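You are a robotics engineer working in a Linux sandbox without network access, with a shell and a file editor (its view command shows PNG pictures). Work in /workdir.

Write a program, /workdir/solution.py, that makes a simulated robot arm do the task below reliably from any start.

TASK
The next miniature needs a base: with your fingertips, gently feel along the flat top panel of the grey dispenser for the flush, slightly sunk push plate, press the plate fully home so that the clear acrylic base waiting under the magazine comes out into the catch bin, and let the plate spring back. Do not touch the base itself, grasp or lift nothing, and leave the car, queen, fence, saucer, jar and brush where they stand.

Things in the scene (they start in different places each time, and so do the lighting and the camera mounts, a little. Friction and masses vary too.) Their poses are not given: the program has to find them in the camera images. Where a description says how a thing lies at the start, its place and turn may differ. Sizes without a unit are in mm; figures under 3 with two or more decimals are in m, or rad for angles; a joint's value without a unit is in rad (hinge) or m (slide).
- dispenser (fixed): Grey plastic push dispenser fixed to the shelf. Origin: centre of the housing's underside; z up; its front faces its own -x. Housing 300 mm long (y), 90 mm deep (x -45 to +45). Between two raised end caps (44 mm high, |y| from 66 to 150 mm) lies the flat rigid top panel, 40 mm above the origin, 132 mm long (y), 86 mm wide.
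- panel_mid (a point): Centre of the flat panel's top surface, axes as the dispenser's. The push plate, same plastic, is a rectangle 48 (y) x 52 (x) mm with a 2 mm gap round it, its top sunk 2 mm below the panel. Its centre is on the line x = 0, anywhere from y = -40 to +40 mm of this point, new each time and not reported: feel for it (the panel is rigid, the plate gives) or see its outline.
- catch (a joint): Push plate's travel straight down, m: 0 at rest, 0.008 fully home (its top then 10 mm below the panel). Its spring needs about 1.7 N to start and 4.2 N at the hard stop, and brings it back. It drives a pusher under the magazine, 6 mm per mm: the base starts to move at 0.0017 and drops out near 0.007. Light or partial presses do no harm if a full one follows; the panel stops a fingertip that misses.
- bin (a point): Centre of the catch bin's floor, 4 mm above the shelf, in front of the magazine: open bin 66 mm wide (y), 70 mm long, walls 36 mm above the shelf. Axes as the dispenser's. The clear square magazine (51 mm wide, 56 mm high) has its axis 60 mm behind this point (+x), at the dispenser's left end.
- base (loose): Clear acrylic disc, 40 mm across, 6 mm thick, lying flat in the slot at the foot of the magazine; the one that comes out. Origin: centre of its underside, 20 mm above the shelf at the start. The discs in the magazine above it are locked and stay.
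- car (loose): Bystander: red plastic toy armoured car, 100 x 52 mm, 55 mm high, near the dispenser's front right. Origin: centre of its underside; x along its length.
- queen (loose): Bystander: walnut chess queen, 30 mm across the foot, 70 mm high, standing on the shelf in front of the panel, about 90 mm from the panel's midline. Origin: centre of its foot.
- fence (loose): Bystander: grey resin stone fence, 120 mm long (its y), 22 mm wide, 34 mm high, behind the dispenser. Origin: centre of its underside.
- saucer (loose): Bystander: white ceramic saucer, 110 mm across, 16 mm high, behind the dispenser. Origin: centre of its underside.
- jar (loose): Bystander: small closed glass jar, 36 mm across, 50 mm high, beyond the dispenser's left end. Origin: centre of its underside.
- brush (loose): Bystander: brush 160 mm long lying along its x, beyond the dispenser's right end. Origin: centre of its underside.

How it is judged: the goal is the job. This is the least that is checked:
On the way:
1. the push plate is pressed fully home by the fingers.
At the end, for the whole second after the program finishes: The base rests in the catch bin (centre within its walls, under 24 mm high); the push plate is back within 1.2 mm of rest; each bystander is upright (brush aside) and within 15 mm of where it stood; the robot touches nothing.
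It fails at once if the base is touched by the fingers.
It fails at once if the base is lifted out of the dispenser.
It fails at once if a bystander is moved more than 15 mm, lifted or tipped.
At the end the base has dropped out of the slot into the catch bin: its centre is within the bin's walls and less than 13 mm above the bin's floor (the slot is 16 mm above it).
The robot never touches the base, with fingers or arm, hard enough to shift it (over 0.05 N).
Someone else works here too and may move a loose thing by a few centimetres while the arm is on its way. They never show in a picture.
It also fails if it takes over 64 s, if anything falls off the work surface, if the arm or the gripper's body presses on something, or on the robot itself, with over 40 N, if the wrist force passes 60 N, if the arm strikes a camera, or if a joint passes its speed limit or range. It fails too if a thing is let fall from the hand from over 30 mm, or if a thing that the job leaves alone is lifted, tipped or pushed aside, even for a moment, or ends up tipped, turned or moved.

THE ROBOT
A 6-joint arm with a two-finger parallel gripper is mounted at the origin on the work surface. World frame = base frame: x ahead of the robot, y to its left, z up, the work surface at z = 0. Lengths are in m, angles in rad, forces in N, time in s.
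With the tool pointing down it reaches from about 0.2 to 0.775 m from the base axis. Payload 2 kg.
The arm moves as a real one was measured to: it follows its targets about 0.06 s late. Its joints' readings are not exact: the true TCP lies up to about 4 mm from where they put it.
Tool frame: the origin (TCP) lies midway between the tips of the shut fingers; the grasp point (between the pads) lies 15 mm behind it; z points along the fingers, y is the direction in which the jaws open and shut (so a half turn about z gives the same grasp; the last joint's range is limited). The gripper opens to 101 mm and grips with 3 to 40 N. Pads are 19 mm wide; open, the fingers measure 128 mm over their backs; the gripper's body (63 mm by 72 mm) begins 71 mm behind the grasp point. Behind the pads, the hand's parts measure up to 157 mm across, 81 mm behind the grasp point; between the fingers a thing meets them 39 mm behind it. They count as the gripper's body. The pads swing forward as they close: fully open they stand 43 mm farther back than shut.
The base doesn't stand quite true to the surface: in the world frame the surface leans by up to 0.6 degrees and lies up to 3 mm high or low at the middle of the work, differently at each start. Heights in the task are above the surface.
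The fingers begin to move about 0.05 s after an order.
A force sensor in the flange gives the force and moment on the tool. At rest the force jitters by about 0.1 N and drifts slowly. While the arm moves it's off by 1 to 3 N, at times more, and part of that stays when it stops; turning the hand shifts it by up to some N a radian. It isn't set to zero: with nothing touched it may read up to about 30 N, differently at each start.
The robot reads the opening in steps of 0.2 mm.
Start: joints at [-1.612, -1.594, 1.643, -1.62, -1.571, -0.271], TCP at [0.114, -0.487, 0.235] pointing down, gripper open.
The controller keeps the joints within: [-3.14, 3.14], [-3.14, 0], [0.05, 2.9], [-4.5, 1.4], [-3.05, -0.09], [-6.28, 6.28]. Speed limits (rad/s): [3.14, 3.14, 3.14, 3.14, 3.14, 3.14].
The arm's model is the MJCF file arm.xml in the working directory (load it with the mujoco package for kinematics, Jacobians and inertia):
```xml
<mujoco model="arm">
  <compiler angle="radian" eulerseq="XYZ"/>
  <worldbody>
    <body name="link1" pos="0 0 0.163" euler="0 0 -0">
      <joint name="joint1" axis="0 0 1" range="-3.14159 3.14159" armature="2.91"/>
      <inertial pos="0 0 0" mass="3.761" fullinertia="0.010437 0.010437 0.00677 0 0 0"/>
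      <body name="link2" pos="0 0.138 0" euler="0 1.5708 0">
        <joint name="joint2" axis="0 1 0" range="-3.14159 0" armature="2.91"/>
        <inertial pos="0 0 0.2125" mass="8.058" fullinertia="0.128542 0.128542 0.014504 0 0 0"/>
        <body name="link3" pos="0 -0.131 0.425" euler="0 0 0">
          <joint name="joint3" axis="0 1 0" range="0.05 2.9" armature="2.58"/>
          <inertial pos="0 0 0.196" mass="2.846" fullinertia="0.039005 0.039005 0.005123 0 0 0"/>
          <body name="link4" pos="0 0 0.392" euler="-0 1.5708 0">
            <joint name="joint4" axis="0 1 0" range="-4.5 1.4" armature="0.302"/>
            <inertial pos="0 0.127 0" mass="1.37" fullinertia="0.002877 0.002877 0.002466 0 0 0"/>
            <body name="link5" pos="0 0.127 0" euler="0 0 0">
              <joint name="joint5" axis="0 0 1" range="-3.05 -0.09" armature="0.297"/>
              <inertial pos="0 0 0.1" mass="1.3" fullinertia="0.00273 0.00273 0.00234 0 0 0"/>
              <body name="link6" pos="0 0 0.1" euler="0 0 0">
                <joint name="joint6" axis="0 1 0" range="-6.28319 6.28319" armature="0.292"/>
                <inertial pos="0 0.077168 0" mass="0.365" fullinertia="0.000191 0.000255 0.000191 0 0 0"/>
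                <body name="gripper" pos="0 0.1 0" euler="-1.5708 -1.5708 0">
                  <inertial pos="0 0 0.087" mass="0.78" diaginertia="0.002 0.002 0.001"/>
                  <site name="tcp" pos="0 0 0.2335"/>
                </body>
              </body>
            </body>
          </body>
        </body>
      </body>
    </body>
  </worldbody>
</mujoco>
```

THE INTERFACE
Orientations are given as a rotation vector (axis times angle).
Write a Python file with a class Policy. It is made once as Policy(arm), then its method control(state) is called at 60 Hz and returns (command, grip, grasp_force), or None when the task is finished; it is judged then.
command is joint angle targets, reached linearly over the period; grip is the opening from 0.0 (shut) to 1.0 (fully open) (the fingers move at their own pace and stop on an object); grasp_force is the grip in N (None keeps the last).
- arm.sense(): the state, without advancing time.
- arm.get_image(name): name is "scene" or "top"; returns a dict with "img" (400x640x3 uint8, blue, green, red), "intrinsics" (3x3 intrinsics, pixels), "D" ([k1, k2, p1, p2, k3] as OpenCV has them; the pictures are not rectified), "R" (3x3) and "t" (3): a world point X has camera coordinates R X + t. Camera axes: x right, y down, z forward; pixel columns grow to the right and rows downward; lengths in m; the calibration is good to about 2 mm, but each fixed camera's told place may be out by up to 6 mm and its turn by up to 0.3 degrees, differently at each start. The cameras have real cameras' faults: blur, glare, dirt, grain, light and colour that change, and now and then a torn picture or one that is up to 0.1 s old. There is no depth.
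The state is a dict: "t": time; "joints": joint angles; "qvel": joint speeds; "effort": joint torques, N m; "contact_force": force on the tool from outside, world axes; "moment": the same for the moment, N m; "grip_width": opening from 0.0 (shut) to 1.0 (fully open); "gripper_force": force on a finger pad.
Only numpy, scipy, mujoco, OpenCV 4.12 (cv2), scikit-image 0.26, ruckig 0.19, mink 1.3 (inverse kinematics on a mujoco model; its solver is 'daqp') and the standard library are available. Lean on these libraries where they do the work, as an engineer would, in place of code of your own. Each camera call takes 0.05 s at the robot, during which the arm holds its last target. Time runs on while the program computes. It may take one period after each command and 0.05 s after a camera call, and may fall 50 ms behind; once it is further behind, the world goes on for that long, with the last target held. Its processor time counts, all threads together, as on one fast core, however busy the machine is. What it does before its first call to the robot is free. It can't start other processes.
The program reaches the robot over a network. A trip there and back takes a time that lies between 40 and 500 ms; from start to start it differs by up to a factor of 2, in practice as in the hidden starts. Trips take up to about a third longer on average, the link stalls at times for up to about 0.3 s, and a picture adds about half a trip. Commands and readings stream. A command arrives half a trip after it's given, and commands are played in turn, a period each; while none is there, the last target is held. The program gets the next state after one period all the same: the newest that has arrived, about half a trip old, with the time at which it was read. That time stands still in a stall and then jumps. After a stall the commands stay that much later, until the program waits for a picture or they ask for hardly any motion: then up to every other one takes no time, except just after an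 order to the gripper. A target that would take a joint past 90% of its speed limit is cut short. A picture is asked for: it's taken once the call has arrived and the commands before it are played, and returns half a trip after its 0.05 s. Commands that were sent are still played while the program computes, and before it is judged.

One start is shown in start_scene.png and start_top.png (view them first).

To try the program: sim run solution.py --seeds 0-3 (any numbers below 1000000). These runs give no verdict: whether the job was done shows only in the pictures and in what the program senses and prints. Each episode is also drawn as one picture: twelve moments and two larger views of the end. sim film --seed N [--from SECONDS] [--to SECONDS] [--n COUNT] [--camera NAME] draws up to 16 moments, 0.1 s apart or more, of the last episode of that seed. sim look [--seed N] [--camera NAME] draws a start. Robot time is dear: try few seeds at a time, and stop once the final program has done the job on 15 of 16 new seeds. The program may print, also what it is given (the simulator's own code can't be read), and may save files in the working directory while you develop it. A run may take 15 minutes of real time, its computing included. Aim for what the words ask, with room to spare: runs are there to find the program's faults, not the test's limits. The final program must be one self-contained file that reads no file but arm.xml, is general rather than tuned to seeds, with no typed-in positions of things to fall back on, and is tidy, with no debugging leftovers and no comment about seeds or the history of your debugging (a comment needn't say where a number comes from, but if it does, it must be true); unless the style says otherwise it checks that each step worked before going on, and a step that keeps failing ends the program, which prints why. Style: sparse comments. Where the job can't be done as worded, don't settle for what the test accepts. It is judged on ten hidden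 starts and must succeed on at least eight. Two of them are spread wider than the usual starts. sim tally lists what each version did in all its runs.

View /workdir/start_scene.png

View /workdir/start_top.png

```bash
cd /workdir; ls -la; sim --help; sim run --help; sim look --help; sim film --help; nproc
```

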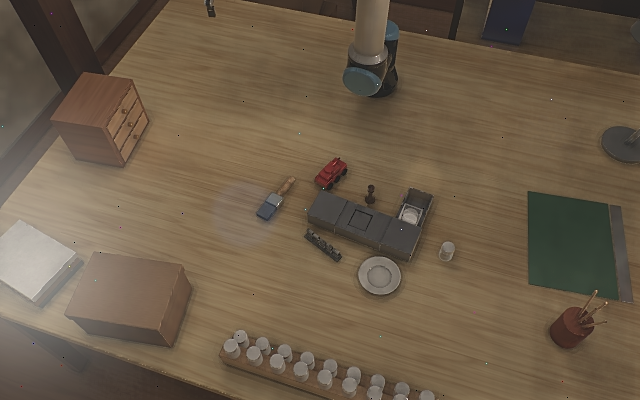

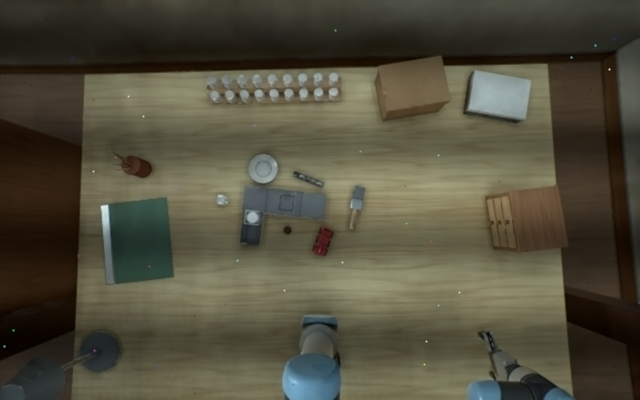

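```text
total 548
drwxr-xr-x  3 agent agent   4096 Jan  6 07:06 .
drwxr-xr-x 23 root  root    4096 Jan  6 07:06 ..
-rw-r--r--  1 agent agent   1909 Jan  1  1970 arm.xml
drwxr-xr-x  2 agent agent   4096 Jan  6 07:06 pics
-rw-r--r--  1 agent agent 297913 Jan  1  1970 start_scene.png
-rw-r--r--  1 agent agent 245475 Jan  1  1970 start_top.png
usage: sim [-h] {run,look,film,tally} ...

positional arguments:
  {run,look,film,tally}

options:
  -h, --help            show this help message and exit
usage: sim run [-h] [--seeds SEEDS] [--film] program

positional arguments:
  program

options:
  -h, --help     show this help message and exit
  --seeds SEEDS
  --film
usage: sim look [-h] [--seed SEED] [--camera CAMERA]

options:
  -h, --help       show this help message and exit
  --seed SEED
  --camera CAMERA
usage: sim film [-h] [--seed SEED] [--from START] [--to STOP] [--n N]
                [--camera CAMERA]

options:
  -h, --help       show this help message and exit
  --seed SEED
  --from START
  --to STOP
  --n N
  --camera CAMERA
4
```

```bash
cd /workdir; mkdir -p data; cat > grab.py <<'E'
import numpy as np, pickle, time, os
class Policy:
    def __init__(s, arm):
        s.arm=arm
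    def control(s, st):
        out=[]
        for n in ['scene','top']*3:
            out.append((n,s.arm.get_image(n)))
        k=len(os.listdir('/workdir/data'))
        fn='/workdir/data/%d.pkl'%int(time.time()*1e6)
        pickle.dump(out,open(fn,'wb'))
        print(fn, st, s.arm.sense()['t'])
        for n,d in out[:2]: print(n,{k:v for k,v in d.items() if k!='img'})
        return None
E
sim run grab.py --seeds 0-1; ls data pics; sim look --seed 2
```

```text
seed 0: ran (3.95 s)
  peaks (forces smoothed over 0.04 s; joint_speed as a share of its limit): {'wrist_N': 0.03, 'joint_speed': 0.0}
  printed:
    /workdir/data/1799219224369508.pkl {'t': 0.0, 'joints': array([-1.612308, -1.5939  ,  1.6434  , -1.6203  , -1.5708  , -0.271308]), 'qvel': array([ 5.06892947e-05, -3.00753397e-04, -5.42278282e-04, -6.76361081e-04,
           -4.02336132e-04, -9.74601661e-05]), 'effort': array([-5.06900332e-02, -2.12549222e+01, -2.25214879e+01, -2.43925186e+00,
            3.18145643e-04,  1.24904149e-02]), 'contact_force': array([  4.27119795,   8.03691107, -13.45083244]), 'moment': array([ 0.27951263, -0.01491045,  0.08040725]), 'gripper_force': 0.0, 'grip_width': 1.0000992063492065} 2.525
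    scene {'intrinsics': array([[513.88888889,   0.        , 319.5       ],
           [  0.        , 513.88888889, 199.5       ],
           [  0.        ,   0.        ,   1.        ]]), 'D': array([0., 0., 0., 0., 0.]), 'R': array([[-0.36281916,  0.93177918,  0.01223972],
           [ 0.76835604,  0.30656498, -0.56182463],
           [-0.52724876, -0.19443627, -0.82716581]]), 't': array([ 0.21848487, -0.39409363,  1.77717811])}
    top {'intrinsics': array([[365.28888889,   0.        , 319.5       ],
           [  0.        , 365.28888889, 199.5       ],
           [  0.        ,   0.        ,   1.        ]]), 'D': array([-0.05,  0.06,  0.  ,  0.  ,  0.  ]), 'R': array([[-0.00734966, -0.99996526, -0.0039326 ],
           [-0.99630329,  0.00765924, -0.08556332],
           [ 0.08559046,  0.0032892 , -0.99632497]]), 't': array([-0.03084154,  0.57764068,  1.30830782])}
seed 1: ran (3.6 s)
  peaks (forces smoothed over 0.04 s; joint_speed as a share of its limit): {'wrist_N': 0.03, 'joint_speed': 0.0}
  printed:
    /workdir/data/1799219224245523.pkl {'t': 0.0, 'joints': array([-1.612296, -1.5939  ,  1.6434  , -1.6203  , -1.5708  , -0.271296]), 'qvel': array([-1.26376012e-04,  1.16131053e-04, -1.25768746e-03,  6.54954409e-04,
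           -9.77312989e-05,  8.45923081e-04]), 'effort': array([  0.22928228, -21.56434259, -22.48765616,  -2.42342782,
             0.0483976 ,   0.02914635]), 'contact_force': array([ 1.14921828, -7.78469178, -3.4717942 ]), 'moment': array([ 0.02311421, -0.00557893,  0.02831496]), 'gripper_force': 0.0, 'grip_width': 1.0000992063492065} 2.1917
    scene {'intrinsics': array([[513.88888889,   0.        , 319.5       ],
           [  0.        , 513.88888889, 199.5       ],
           [  0.        ,   0.        ,   1.        ]]), 'D': array([0., 0., 0., 0., 0.]), 'R': array([[-0.32967953,  0.94405576,  0.00837473],
           [ 0.77117797,  0.27440371, -0.57444508],
           [-0.54460624, -0.18292438, -0.81850029]]), 't': array([ 0.1939478 , -0.40770065,  1.75034123])}
    top {'intrinsics': array([[365.28888889,   0.        , 319.5       ],
           [  0.        , 365.28888889, 199.5       ],
           [  0.        ,   0.        ,   1.        ]]), 'D': array([-0.05,  0.06,  0.  ,  0.  ,  0.  ]), 'R': array([[-2.01388577e-02, -9.99794251e-01, -2.42542645e-03],
           [-9.96101093e-01,  2.02727520e-02, -8.58581838e-02],
           [ 8.58896886e-02,  6.86884193e-04, -9.96304416e-01]]), 't': array([-0.00817969,  0.57336376,  1.32776325])}
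2 run
data:
1799219224245523.pkl
1799219224369508.pkl

pics:
picture: /workdir/pics/look_1.png
```

```bash
cd /workdir; sim run grab.py --seeds 2-13 | grep -E "seed|pkl" | cut -c1-60; ls pics; cat > view.py <<'E'
import pickle,glob,cv2,numpy as np
def rect(d,z,x0=.25,x1=.85,y0=-.35,y1=.4,s=.0015):
    X,Y=np.meshgrid(np.arange(x1,x0,-s),np.arange(y1,y0,-s),indexing='ij')
    P=np.stack([X,Y,np.full_like(X,z)],-1).reshape(-1,3)
    uv=cv2.projectPoints(P,cv2.Rodrigues(d['R'])[0],d['t'],d['intrinsics'],d['D'])[0].reshape(*X.shape,2).astype('f4')
    return cv2.remap(d['img'],uv,None,cv2.INTER_CUBIC)
if __name__=='__main__':
  fs=sorted(glob.glob('data/*.pkl'))
  ims=[]
  for f in fs:
    o=pickle.load(open(f,'rb'))
    ims.append(np.hstack([rect(o[0][1],.04),rect(o[1][1],.04)]))
  for k in range(0,len(ims),8):
    a=ims[k:k+8]; a+= [a[0]*0]*(8-len(a))
    cv2.imwrite('v%d.png'%(k//8),np.vstack([np.hstack(a[i:i+2]) for i in range(0,8,2)]))
E
python view.py
```

View /workdir/v0.png

View /workdir/v1.png

```text
seed 2: ran (3.6 s)
    /workdir/data/1799219244780192.pkl {'t': 0.0, 'joints': 
seed 3: ran (3.26 s)
    /workdir/data/1799219245155985.pkl {'t': 0.0, 'joints': 
seed 4: ran (3.91 s)
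    /workdir/data/1799219245899587.pkl {'t': 0.0, 'joints': 
seed 5: ran (3.06 s)
    /workdir/data/1799219245174492.pkl {'t': 0.0, 'joints': 
seed 6: ran (3.54 s)
    /workdir/data/1799219250140257.pkl {'t': 0.0, 'joints': 
seed 7: ran (3.44 s)
    /workdir/data/1799219250572175.pkl {'t': 0.0, 'joints': 
seed 8: ran (3.19 s)
    /workdir/data/1799219250495628.pkl {'t': 0.0, 'joints': 
seed 9: ran (3.05 s)
    /workdir/data/1799219251488540.pkl {'t': 0.0, 'joints': 
seed 10: ran (3.36 s)
    /workdir/data/1799219256485111.pkl {'t': 0.0, 'joints': 
seed 11: ran (3.32 s)
    /workdir/data/1799219255832179.pkl {'t': 0.0, 'joints': 
seed 12: ran (3.91 s)
    /workdir/data/1799219256619752.pkl {'t': 0.0, 'joints': 
seed 13: ran (2.87 s)
    /workdir/data/1799219257036076.pkl {'t': 0.0, 'joints': 
look_1.png
```

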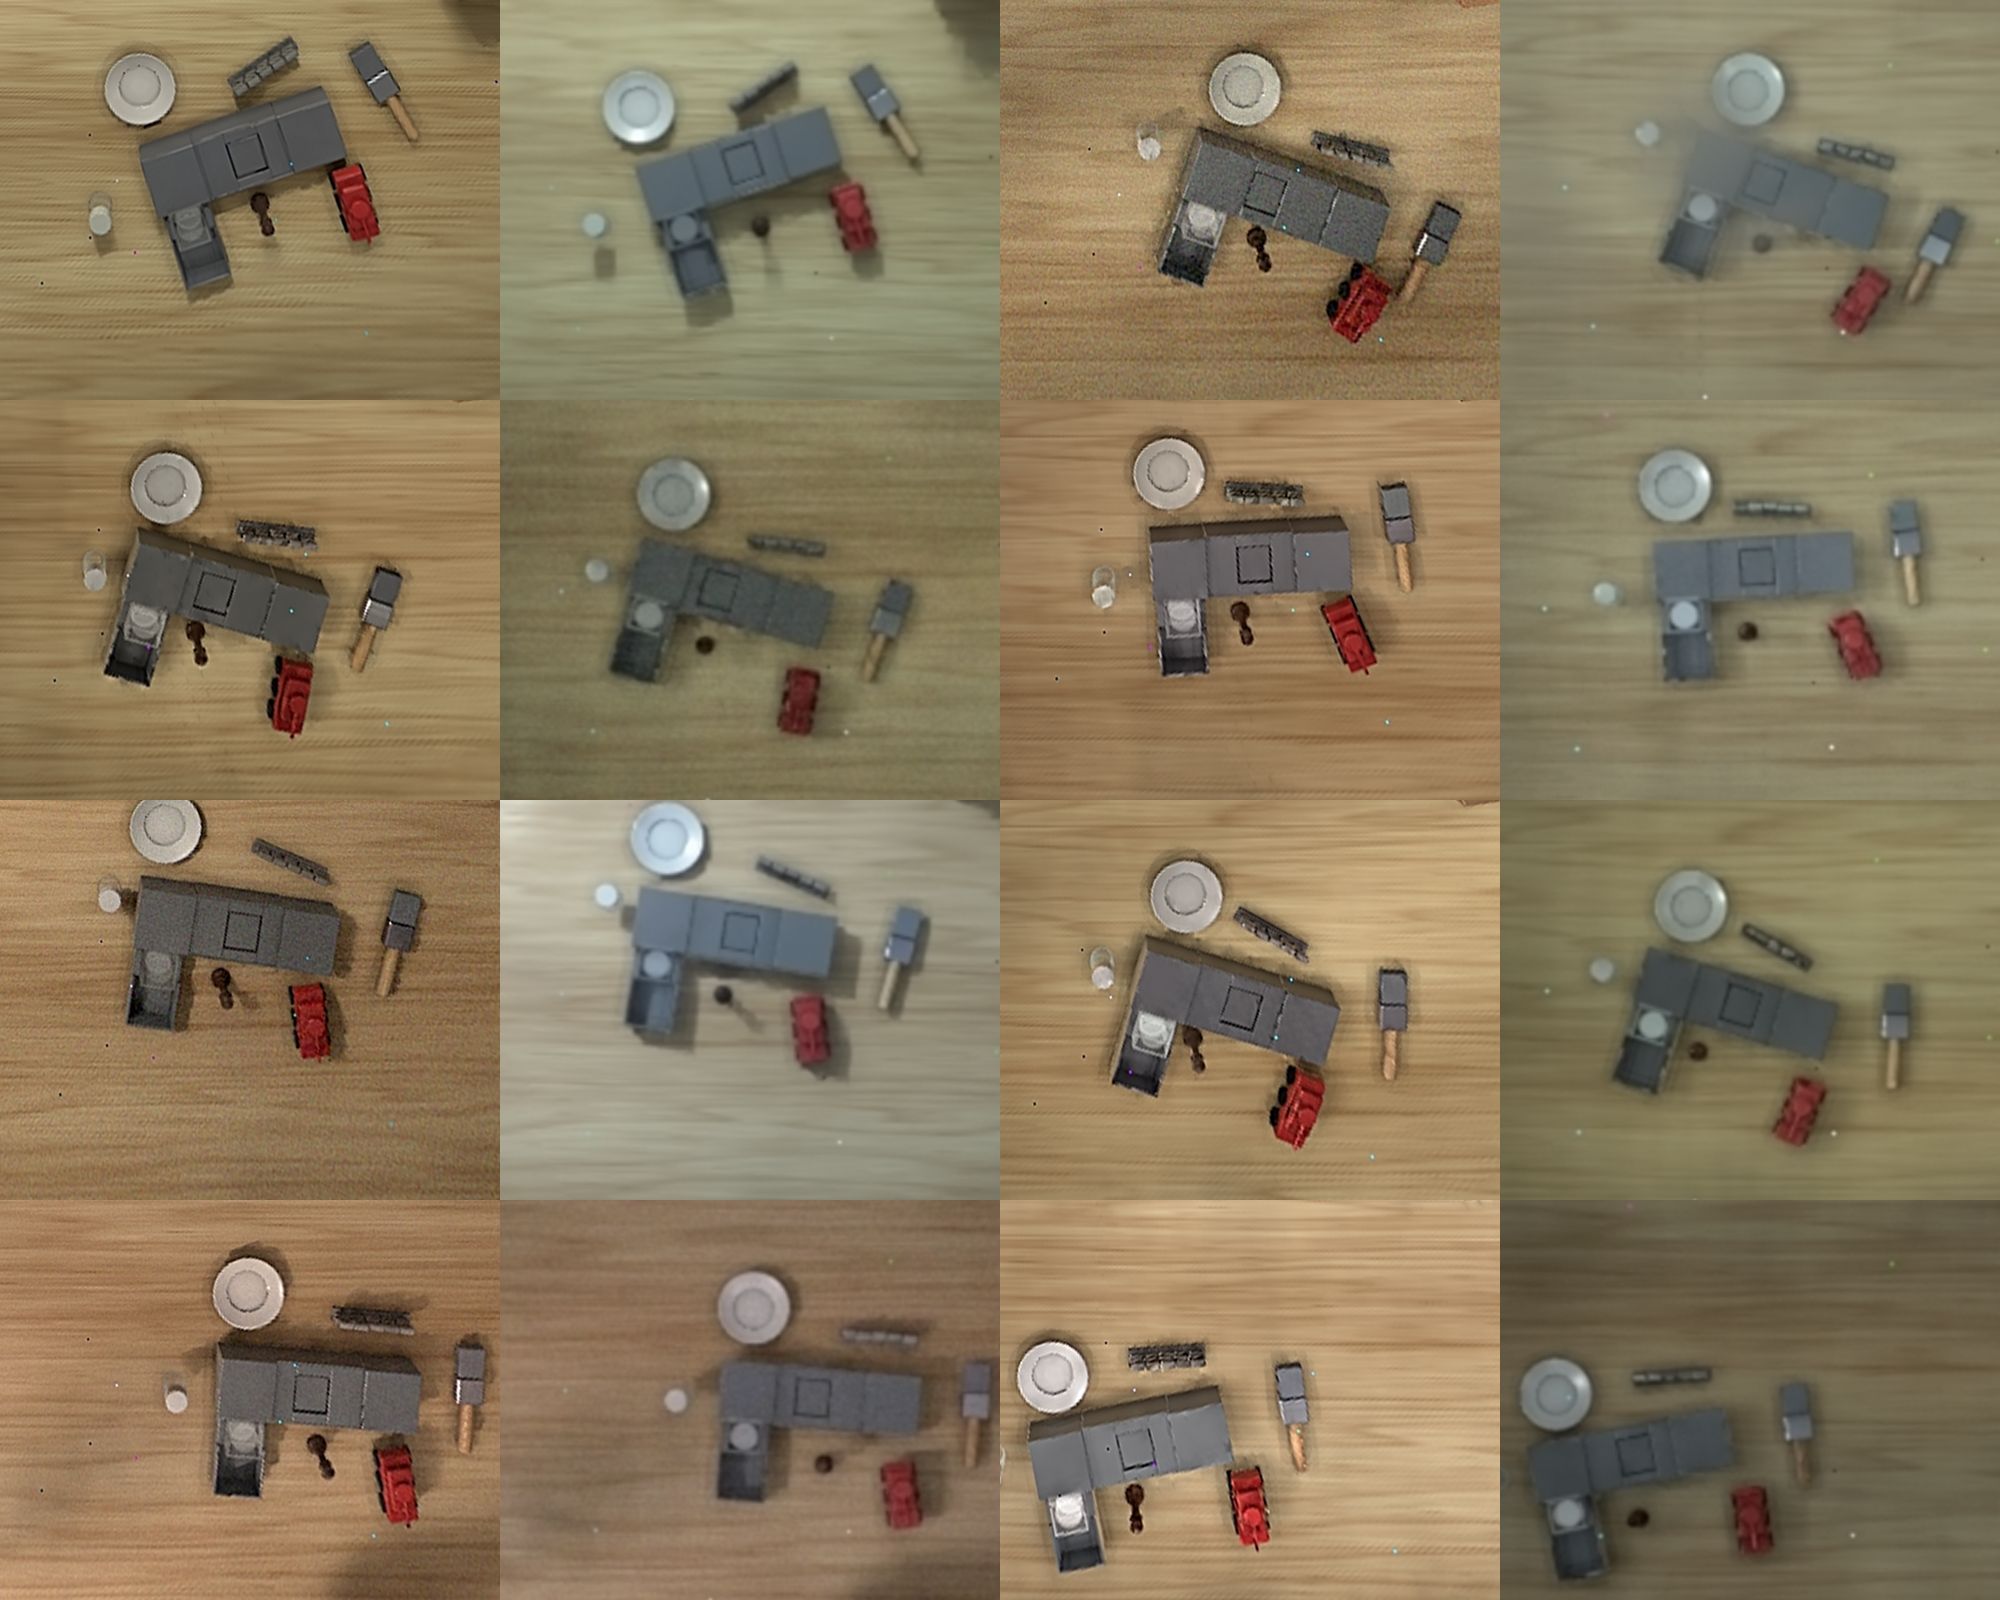

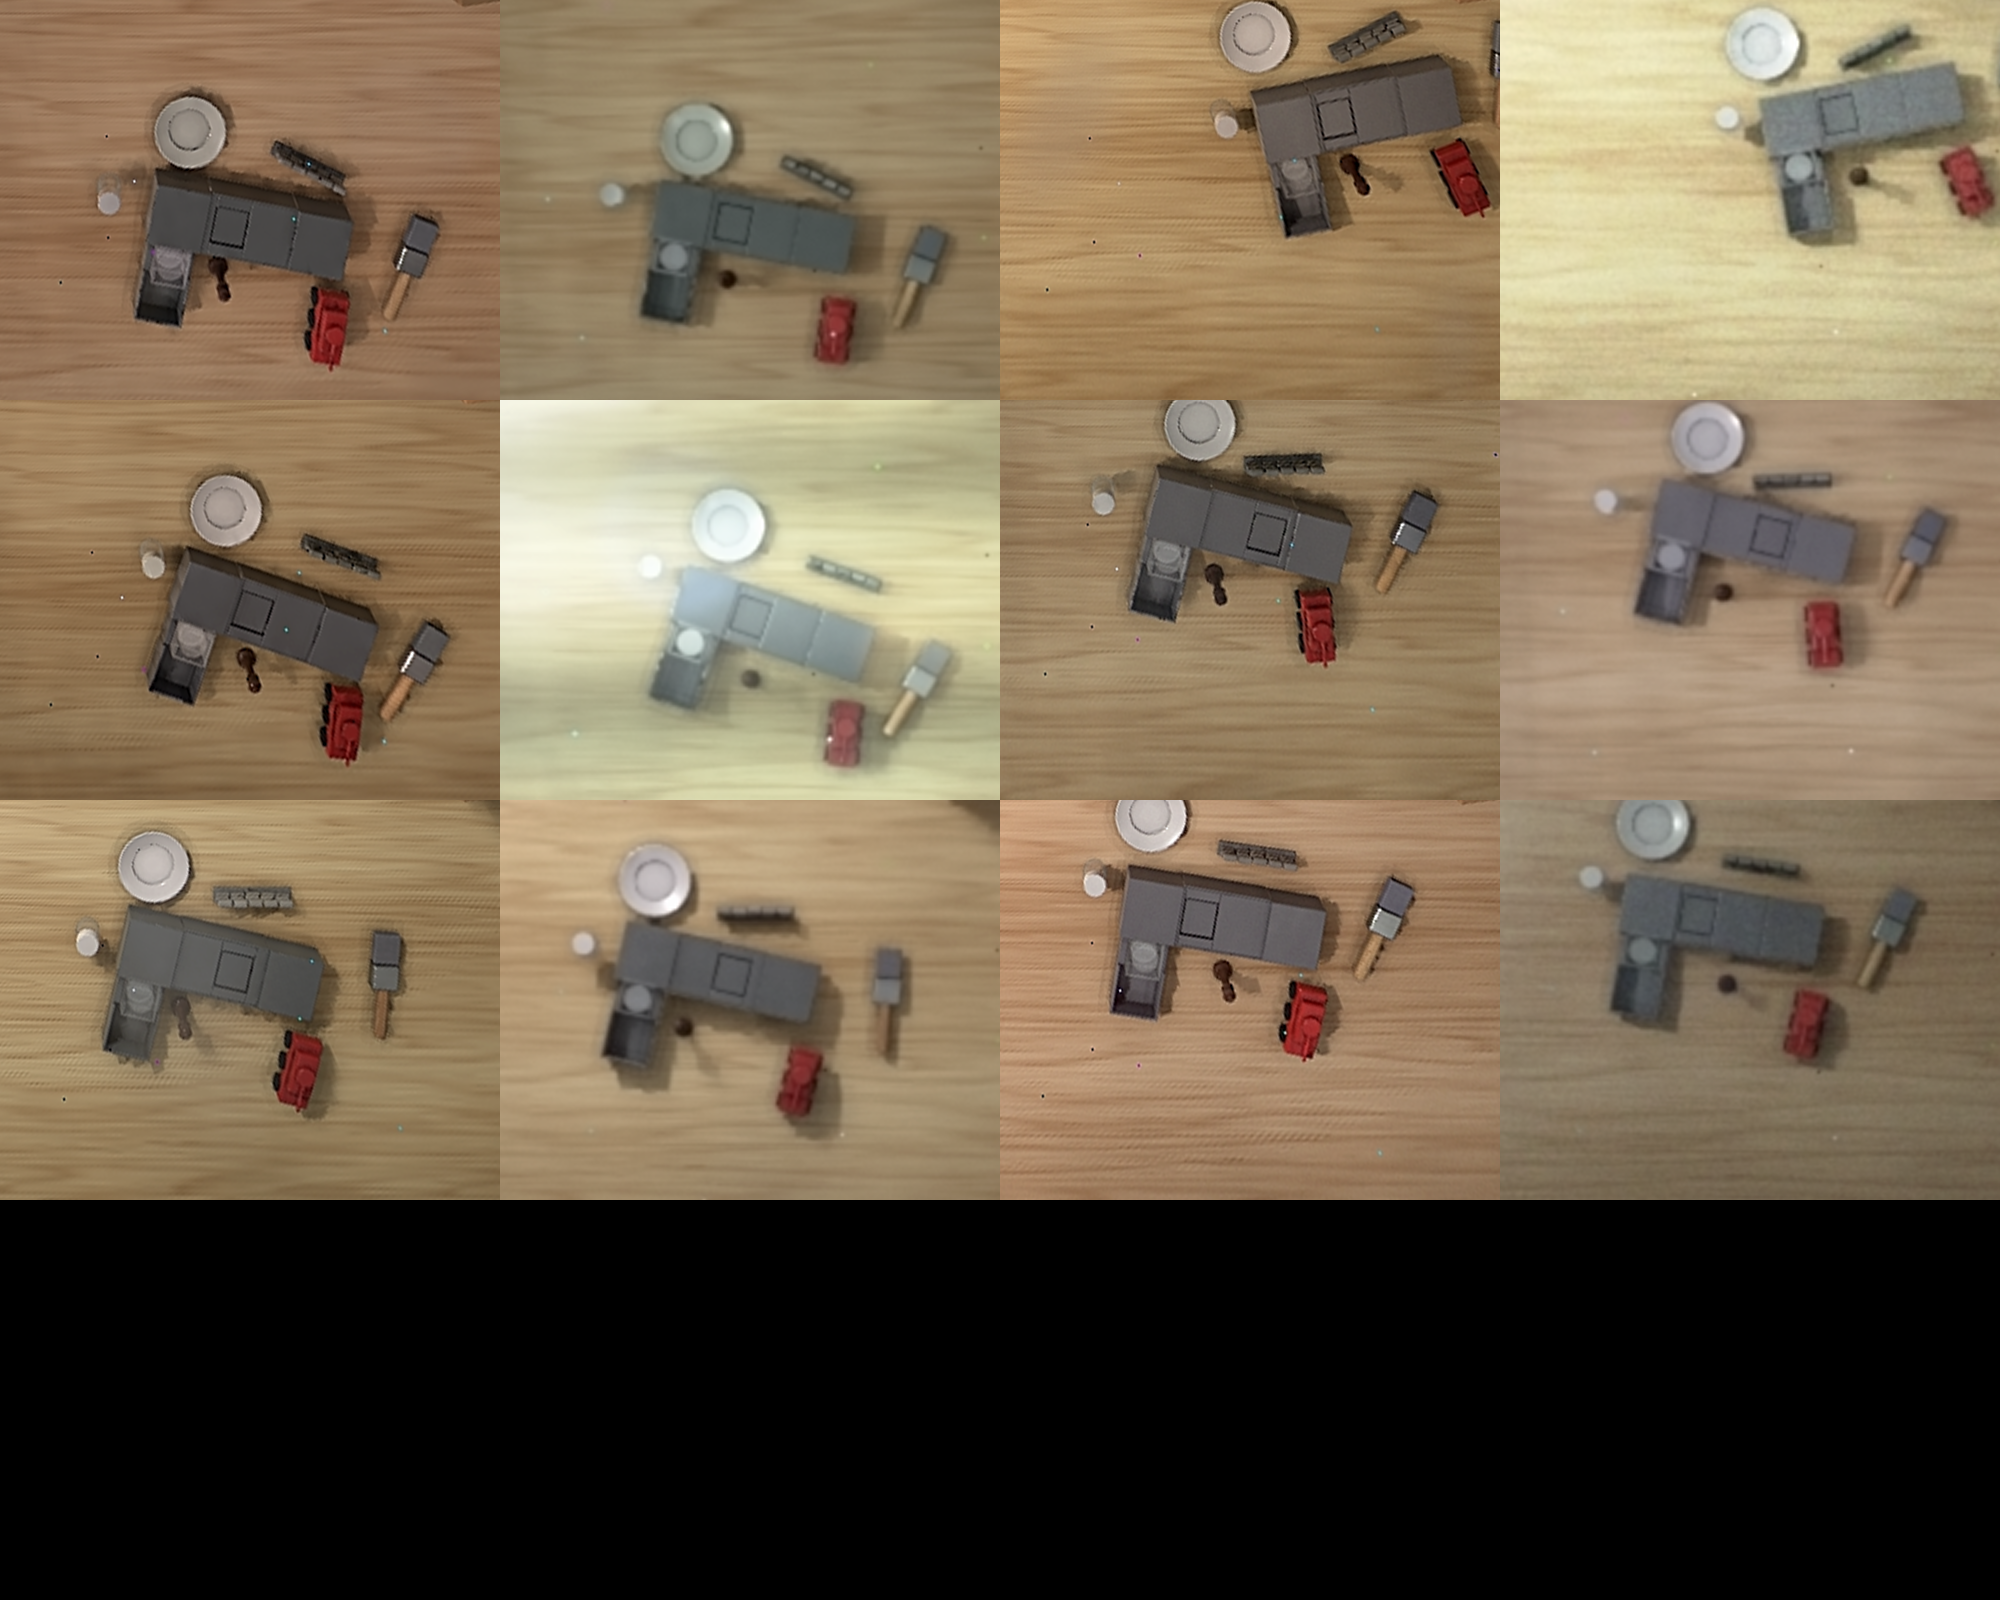

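```bash
cd /workdir; cat > vis.py <<'E'
import cv2
import numpy as np
from scipy.optimize import minimize
from scipy.ndimage import map_coordinates

PANEL_Z = 0.040
PANEL_HALF = 0.066
OUTLINE_HALF = np.array([0.027, 0.025])
BIN_CENTRE = np.array([-0.130, 0.115])

def rot2(yaw):
    c, s = np.cos(yaw), np.sin(yaw)
    return np.array([[c, -s], [s, c]])

def grid(xs, ys):
    return np.stack(np.meshgrid(xs, ys, indexing="ij"), -1)

def sample(shot, xy, z):
    """Colours of the picture at world points xy on the level plane z."""
    points = np.dstack([xy, np.full(xy.shape[:2], z)]) @ shot["R"].T + shot["t"]
    uv = cv2.projectPoints(points.reshape(-1, 3), np.zeros(3), np.zeros(3), shot["intrinsics"], shot["D"])[0]
    uv = uv.reshape(xy.shape).astype(np.float32)
    return cv2.remap(shot["img"].astype(np.float32), uv, None, cv2.INTER_CUBIC, borderMode=cv2.BORDER_REPLICATE)

def footprint(xy):
    x, y = xy[..., 0], xy[..., 1]
    housing = (abs(x) < 0.045) & (abs(y) < 0.150)
    chute = (x > BIN_CENTRE[0] - 0.035) & (x < 0) & (abs(y - BIN_CENTRE[1]) < 0.035)
    return housing | chute

def find_dispenser(shots):
    step = 0.005
    xs, ys = np.arange(0.0, 1.05, step), np.arange(-0.75, 0.75, step)
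    grey = 0
    for shot in shots:
        view = np.log(np.maximum(sample(shot, grid(xs, ys), PANEL_Z), 0) + 10)
        blue = view[..., 0] - view[..., 2] * .5 - view[...,1]*.5
        blue = blue - np.median(blue[50:-50, 80:-80])
        grey = grey + np.clip(blue / np.percentile(blue[50:-50, 80:-80], 95), 0, 1)
    span = np.arange(-44, 45) * step
    best = (-1, None, None)
    for yaw in np.radians(np.arange(-90, 91, 3)):
        shape = footprint(grid(span, span) @ rot2(yaw)).astype(np.float32)
        rim = cv2.dilate(shape, cv2.getStructuringElement(cv2.MORPH_ELLIPSE,(11, 11))) - shape
        kernel = shape / shape.sum() - rim / rim.sum()
        score = cv2.matchTemplate(grey.astype('f4') / len(shots), kernel, cv2.TM_CCORR)
        i, j = np.unravel_index(score.argmax(), score.shape)
        if score[i, j] > best[0]:
            best = (score[i, j], np.array([xs[i + 44], ys[j + 44]]), yaw)
    return best

def find_outline(shot, centre, yaw):
    step = 0.001
    xs, ys = np.arange(-65, 66) * step, np.arange(-100, 101) * step
    ring = grid(xs[30:-30], ys[65:-65])
    gap = np.max(abs(ring) - OUTLINE_HALF, -1)
    best = (-1, None, None)
    for turn in yaw + np.radians(np.arange(-4.5, 4.6, 1.5)):
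        view = sample(shot, centre + grid(xs, ys) @ rot2(turn).T, PANEL_Z).mean(-1)
        view = cv2.GaussianBlur(np.log(np.maximum(view,0) + 10), (0, 0), 1.2)
        def ridge(axis):
            return np.minimum(np.roll(view, 5, axis), np.roll(view, -5, axis)) - view
        hx, hy = np.round(OUTLINE_HALF / step).astype(int)
        rx = cv2.blur(ridge(0), (2 * hy - 7, 1)); ry = cv2.blur(ridge(1), (1, 2 * hx - 7))
        sides = np.array([np.roll(rx, hx, 0), np.roll(rx, -hx, 0), np.roll(ry, hy, 1), np.roll(ry, -hy, 1)])
        score = (sides.mean(0) + sides.min(0)) / 2
        score[abs(xs) > 0.025] = -1; score[:, abs(ys) > 0.06] = -1
        i, j = np.unravel_index(score.argmax(), score.shape)
        if score[i, j] > best[0]:
            o=score.copy(); o[max(i-6,0):i+7,max(j-6,0):j+7]=-1
            best = (score[i, j], centre + rot2(turn) @ [xs[i], ys[j]], turn, o.max())
    return best

if __name__=='__main__':
    import pickle,glob,time
    np.set_printoptions(precision=1,suppress=True)
    ims=[]
    for f in sorted(glob.glob('data/*.pkl')):
        o=pickle.load(open(f,'rb')); t=time.process_time()
        sh=[dict(o[k][1],img=np.median([o[k+2*i][1]['img'] for i in range(3)],0)) for k in (0,1)]
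        s,c,y=find_dispenser(sh)
        s1=[find_dispenser([x]) for x in sh]
        r=[find_outline(x,c,y) for x in sh]
        print('%.2f'%s,c*1e3,round(np.degrees(y)),['%.2f'%a[0] for a in s1],[('%.3f %.3f'%(a[0],a[3]),(a[1]-c)@rot2(y)*1e3,round(np.degrees(a[2]-y))) for a in r],(r[0][1]-r[1][1])*1e3,'%.1f'%(time.process_time()-t))
        row=[]
        for x,a in zip(sh,r):
            g=grid(np.arange(.07,-.19,-.001),np.arange(.17,-.17,-.001))
            w=c+g@rot2(y).T
            v=sample(x,w,.04).clip(0,255).astype('u1')
            m=footprint(g).astype('u1'); v[(cv2.dilate(m,None)-m)>0]=(0,255,0)
            v[np.linalg.norm(w-a[1],axis=-1)<.003]=(0,0,255); row.append(v)
        ims.append(np.hstack(row))
    ims+=[ims[0]*0]*(-len(ims)%3)
    cv2.imwrite('v0.png',np.vstack([np.hstack(ims[i:i+3]) for i in range(0,len(ims),3)]))
E
python vis.py
```

View /workdir/v0.png

```text
0.70 [610.  35.] 18 ['0.69', '0.78'] [('0.325 0.163', array([ 5.2, -6.9]), 1), ('0.109 0.019', array([-2.1,  2.9]), 1)] [ 9.9 -7.1] 0.4
0.65 [555. -30.] -18 ['0.78', '0.61'] [('0.399 0.118', array([-5.1, 33.1]), -1), ('0.054 0.015', array([ 9.1, 39.6]), -3)] [-15.5  -1.7] 0.4
0.77 [555.  60.] -15 ['0.83', '0.75'] [('0.461 0.120', array([-0., 20.]), 0), ('0.127 0.023', array([ 6.8, 15.7]), -3)] [-5.5  6. ] 0.3
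0.76 [605.  20.] 3 ['0.81', '0.75'] [('0.453 0.152', array([-1., -1.]), 0), ('0.097 0.019', array([-5., -4.]), 0)] [3.8 3.2] 0.3
0.74 [655.  45.] -6 ['0.77', '0.73'] [('0.571 0.169', array([-1.4, -7.9]), -3), ('0.102 0.024', array([-2.1, -4.9]), -2)] [ 0.4 -3. ] 0.3
0.80 [540.  45.] -15 ['0.84', '0.76'] [('0.455 0.126', array([-0.2, -7. ]), -1), ('0.106 0.033', array([ 2.8, -4.2]), -3)] [-3.6 -2. ] 0.3
0.77 [555. -80.] -3 ['0.80', '0.78'] [('0.439 0.127', array([ 3.7, 13.8]), -3), ('0.144 0.031', array([-2., 12.]), 0)] [5.8 1.5] 0.3
0.72 [470. 200.] 12 ['0.77', '0.71'] [('0.246 0.096', array([ 7., -5.]), 0), ('0.092 0.027', array([-2.1, -1.9]), -2)] [ 9.5 -1.1] 0.3
0.79 [505.  25.] -9 ['0.83', '0.78'] [('0.408 0.130', array([-0.2, 32. ]), -2), ('0.154 0.031', array([ 6.7, 27.8]), -2)] [-6.2  5.2] 0.3
0.77 [ 680. -140.] 12 ['0.78', '0.79'] [('0.535 0.128', array([-0., 37.]), -2), ('0.115 0.013', array([ 6., 32.]), 0)] [-6.9  3.7] 0.3
0.74 [520. -10.] -18 ['0.83', '0.68'] [('0.465 0.155', array([ 1., 34.]), 0), ('0.056 0.008', array([-5., 36.]), 0)] [ 5.1 -3.8] 0.3
0.79 [655.  20.] -15 ['0.84', '0.78'] [('0.513 0.154', array([ -0., -20.]), 0), ('0.125 0.027', array([ -2.7, -26.9]), -1)] [4.4 6. ] 0.3
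0.69 [595.  70.] -12 ['0.65', '0.77'] [('0.363 0.094', array([  2.5, -20.1]), -2), ('0.155 0.031', array([ -3., -18.]), 0)] [ 4.9 -3.2] 0.3
0.76 [670.  65.] -9 ['0.83', '0.70'] [('0.528 0.147', array([-3. , 37.1]), -2), ('0.101 0.026', array([ 2., 41.]), 0)] [-5.6 -3.1] 0.3
```

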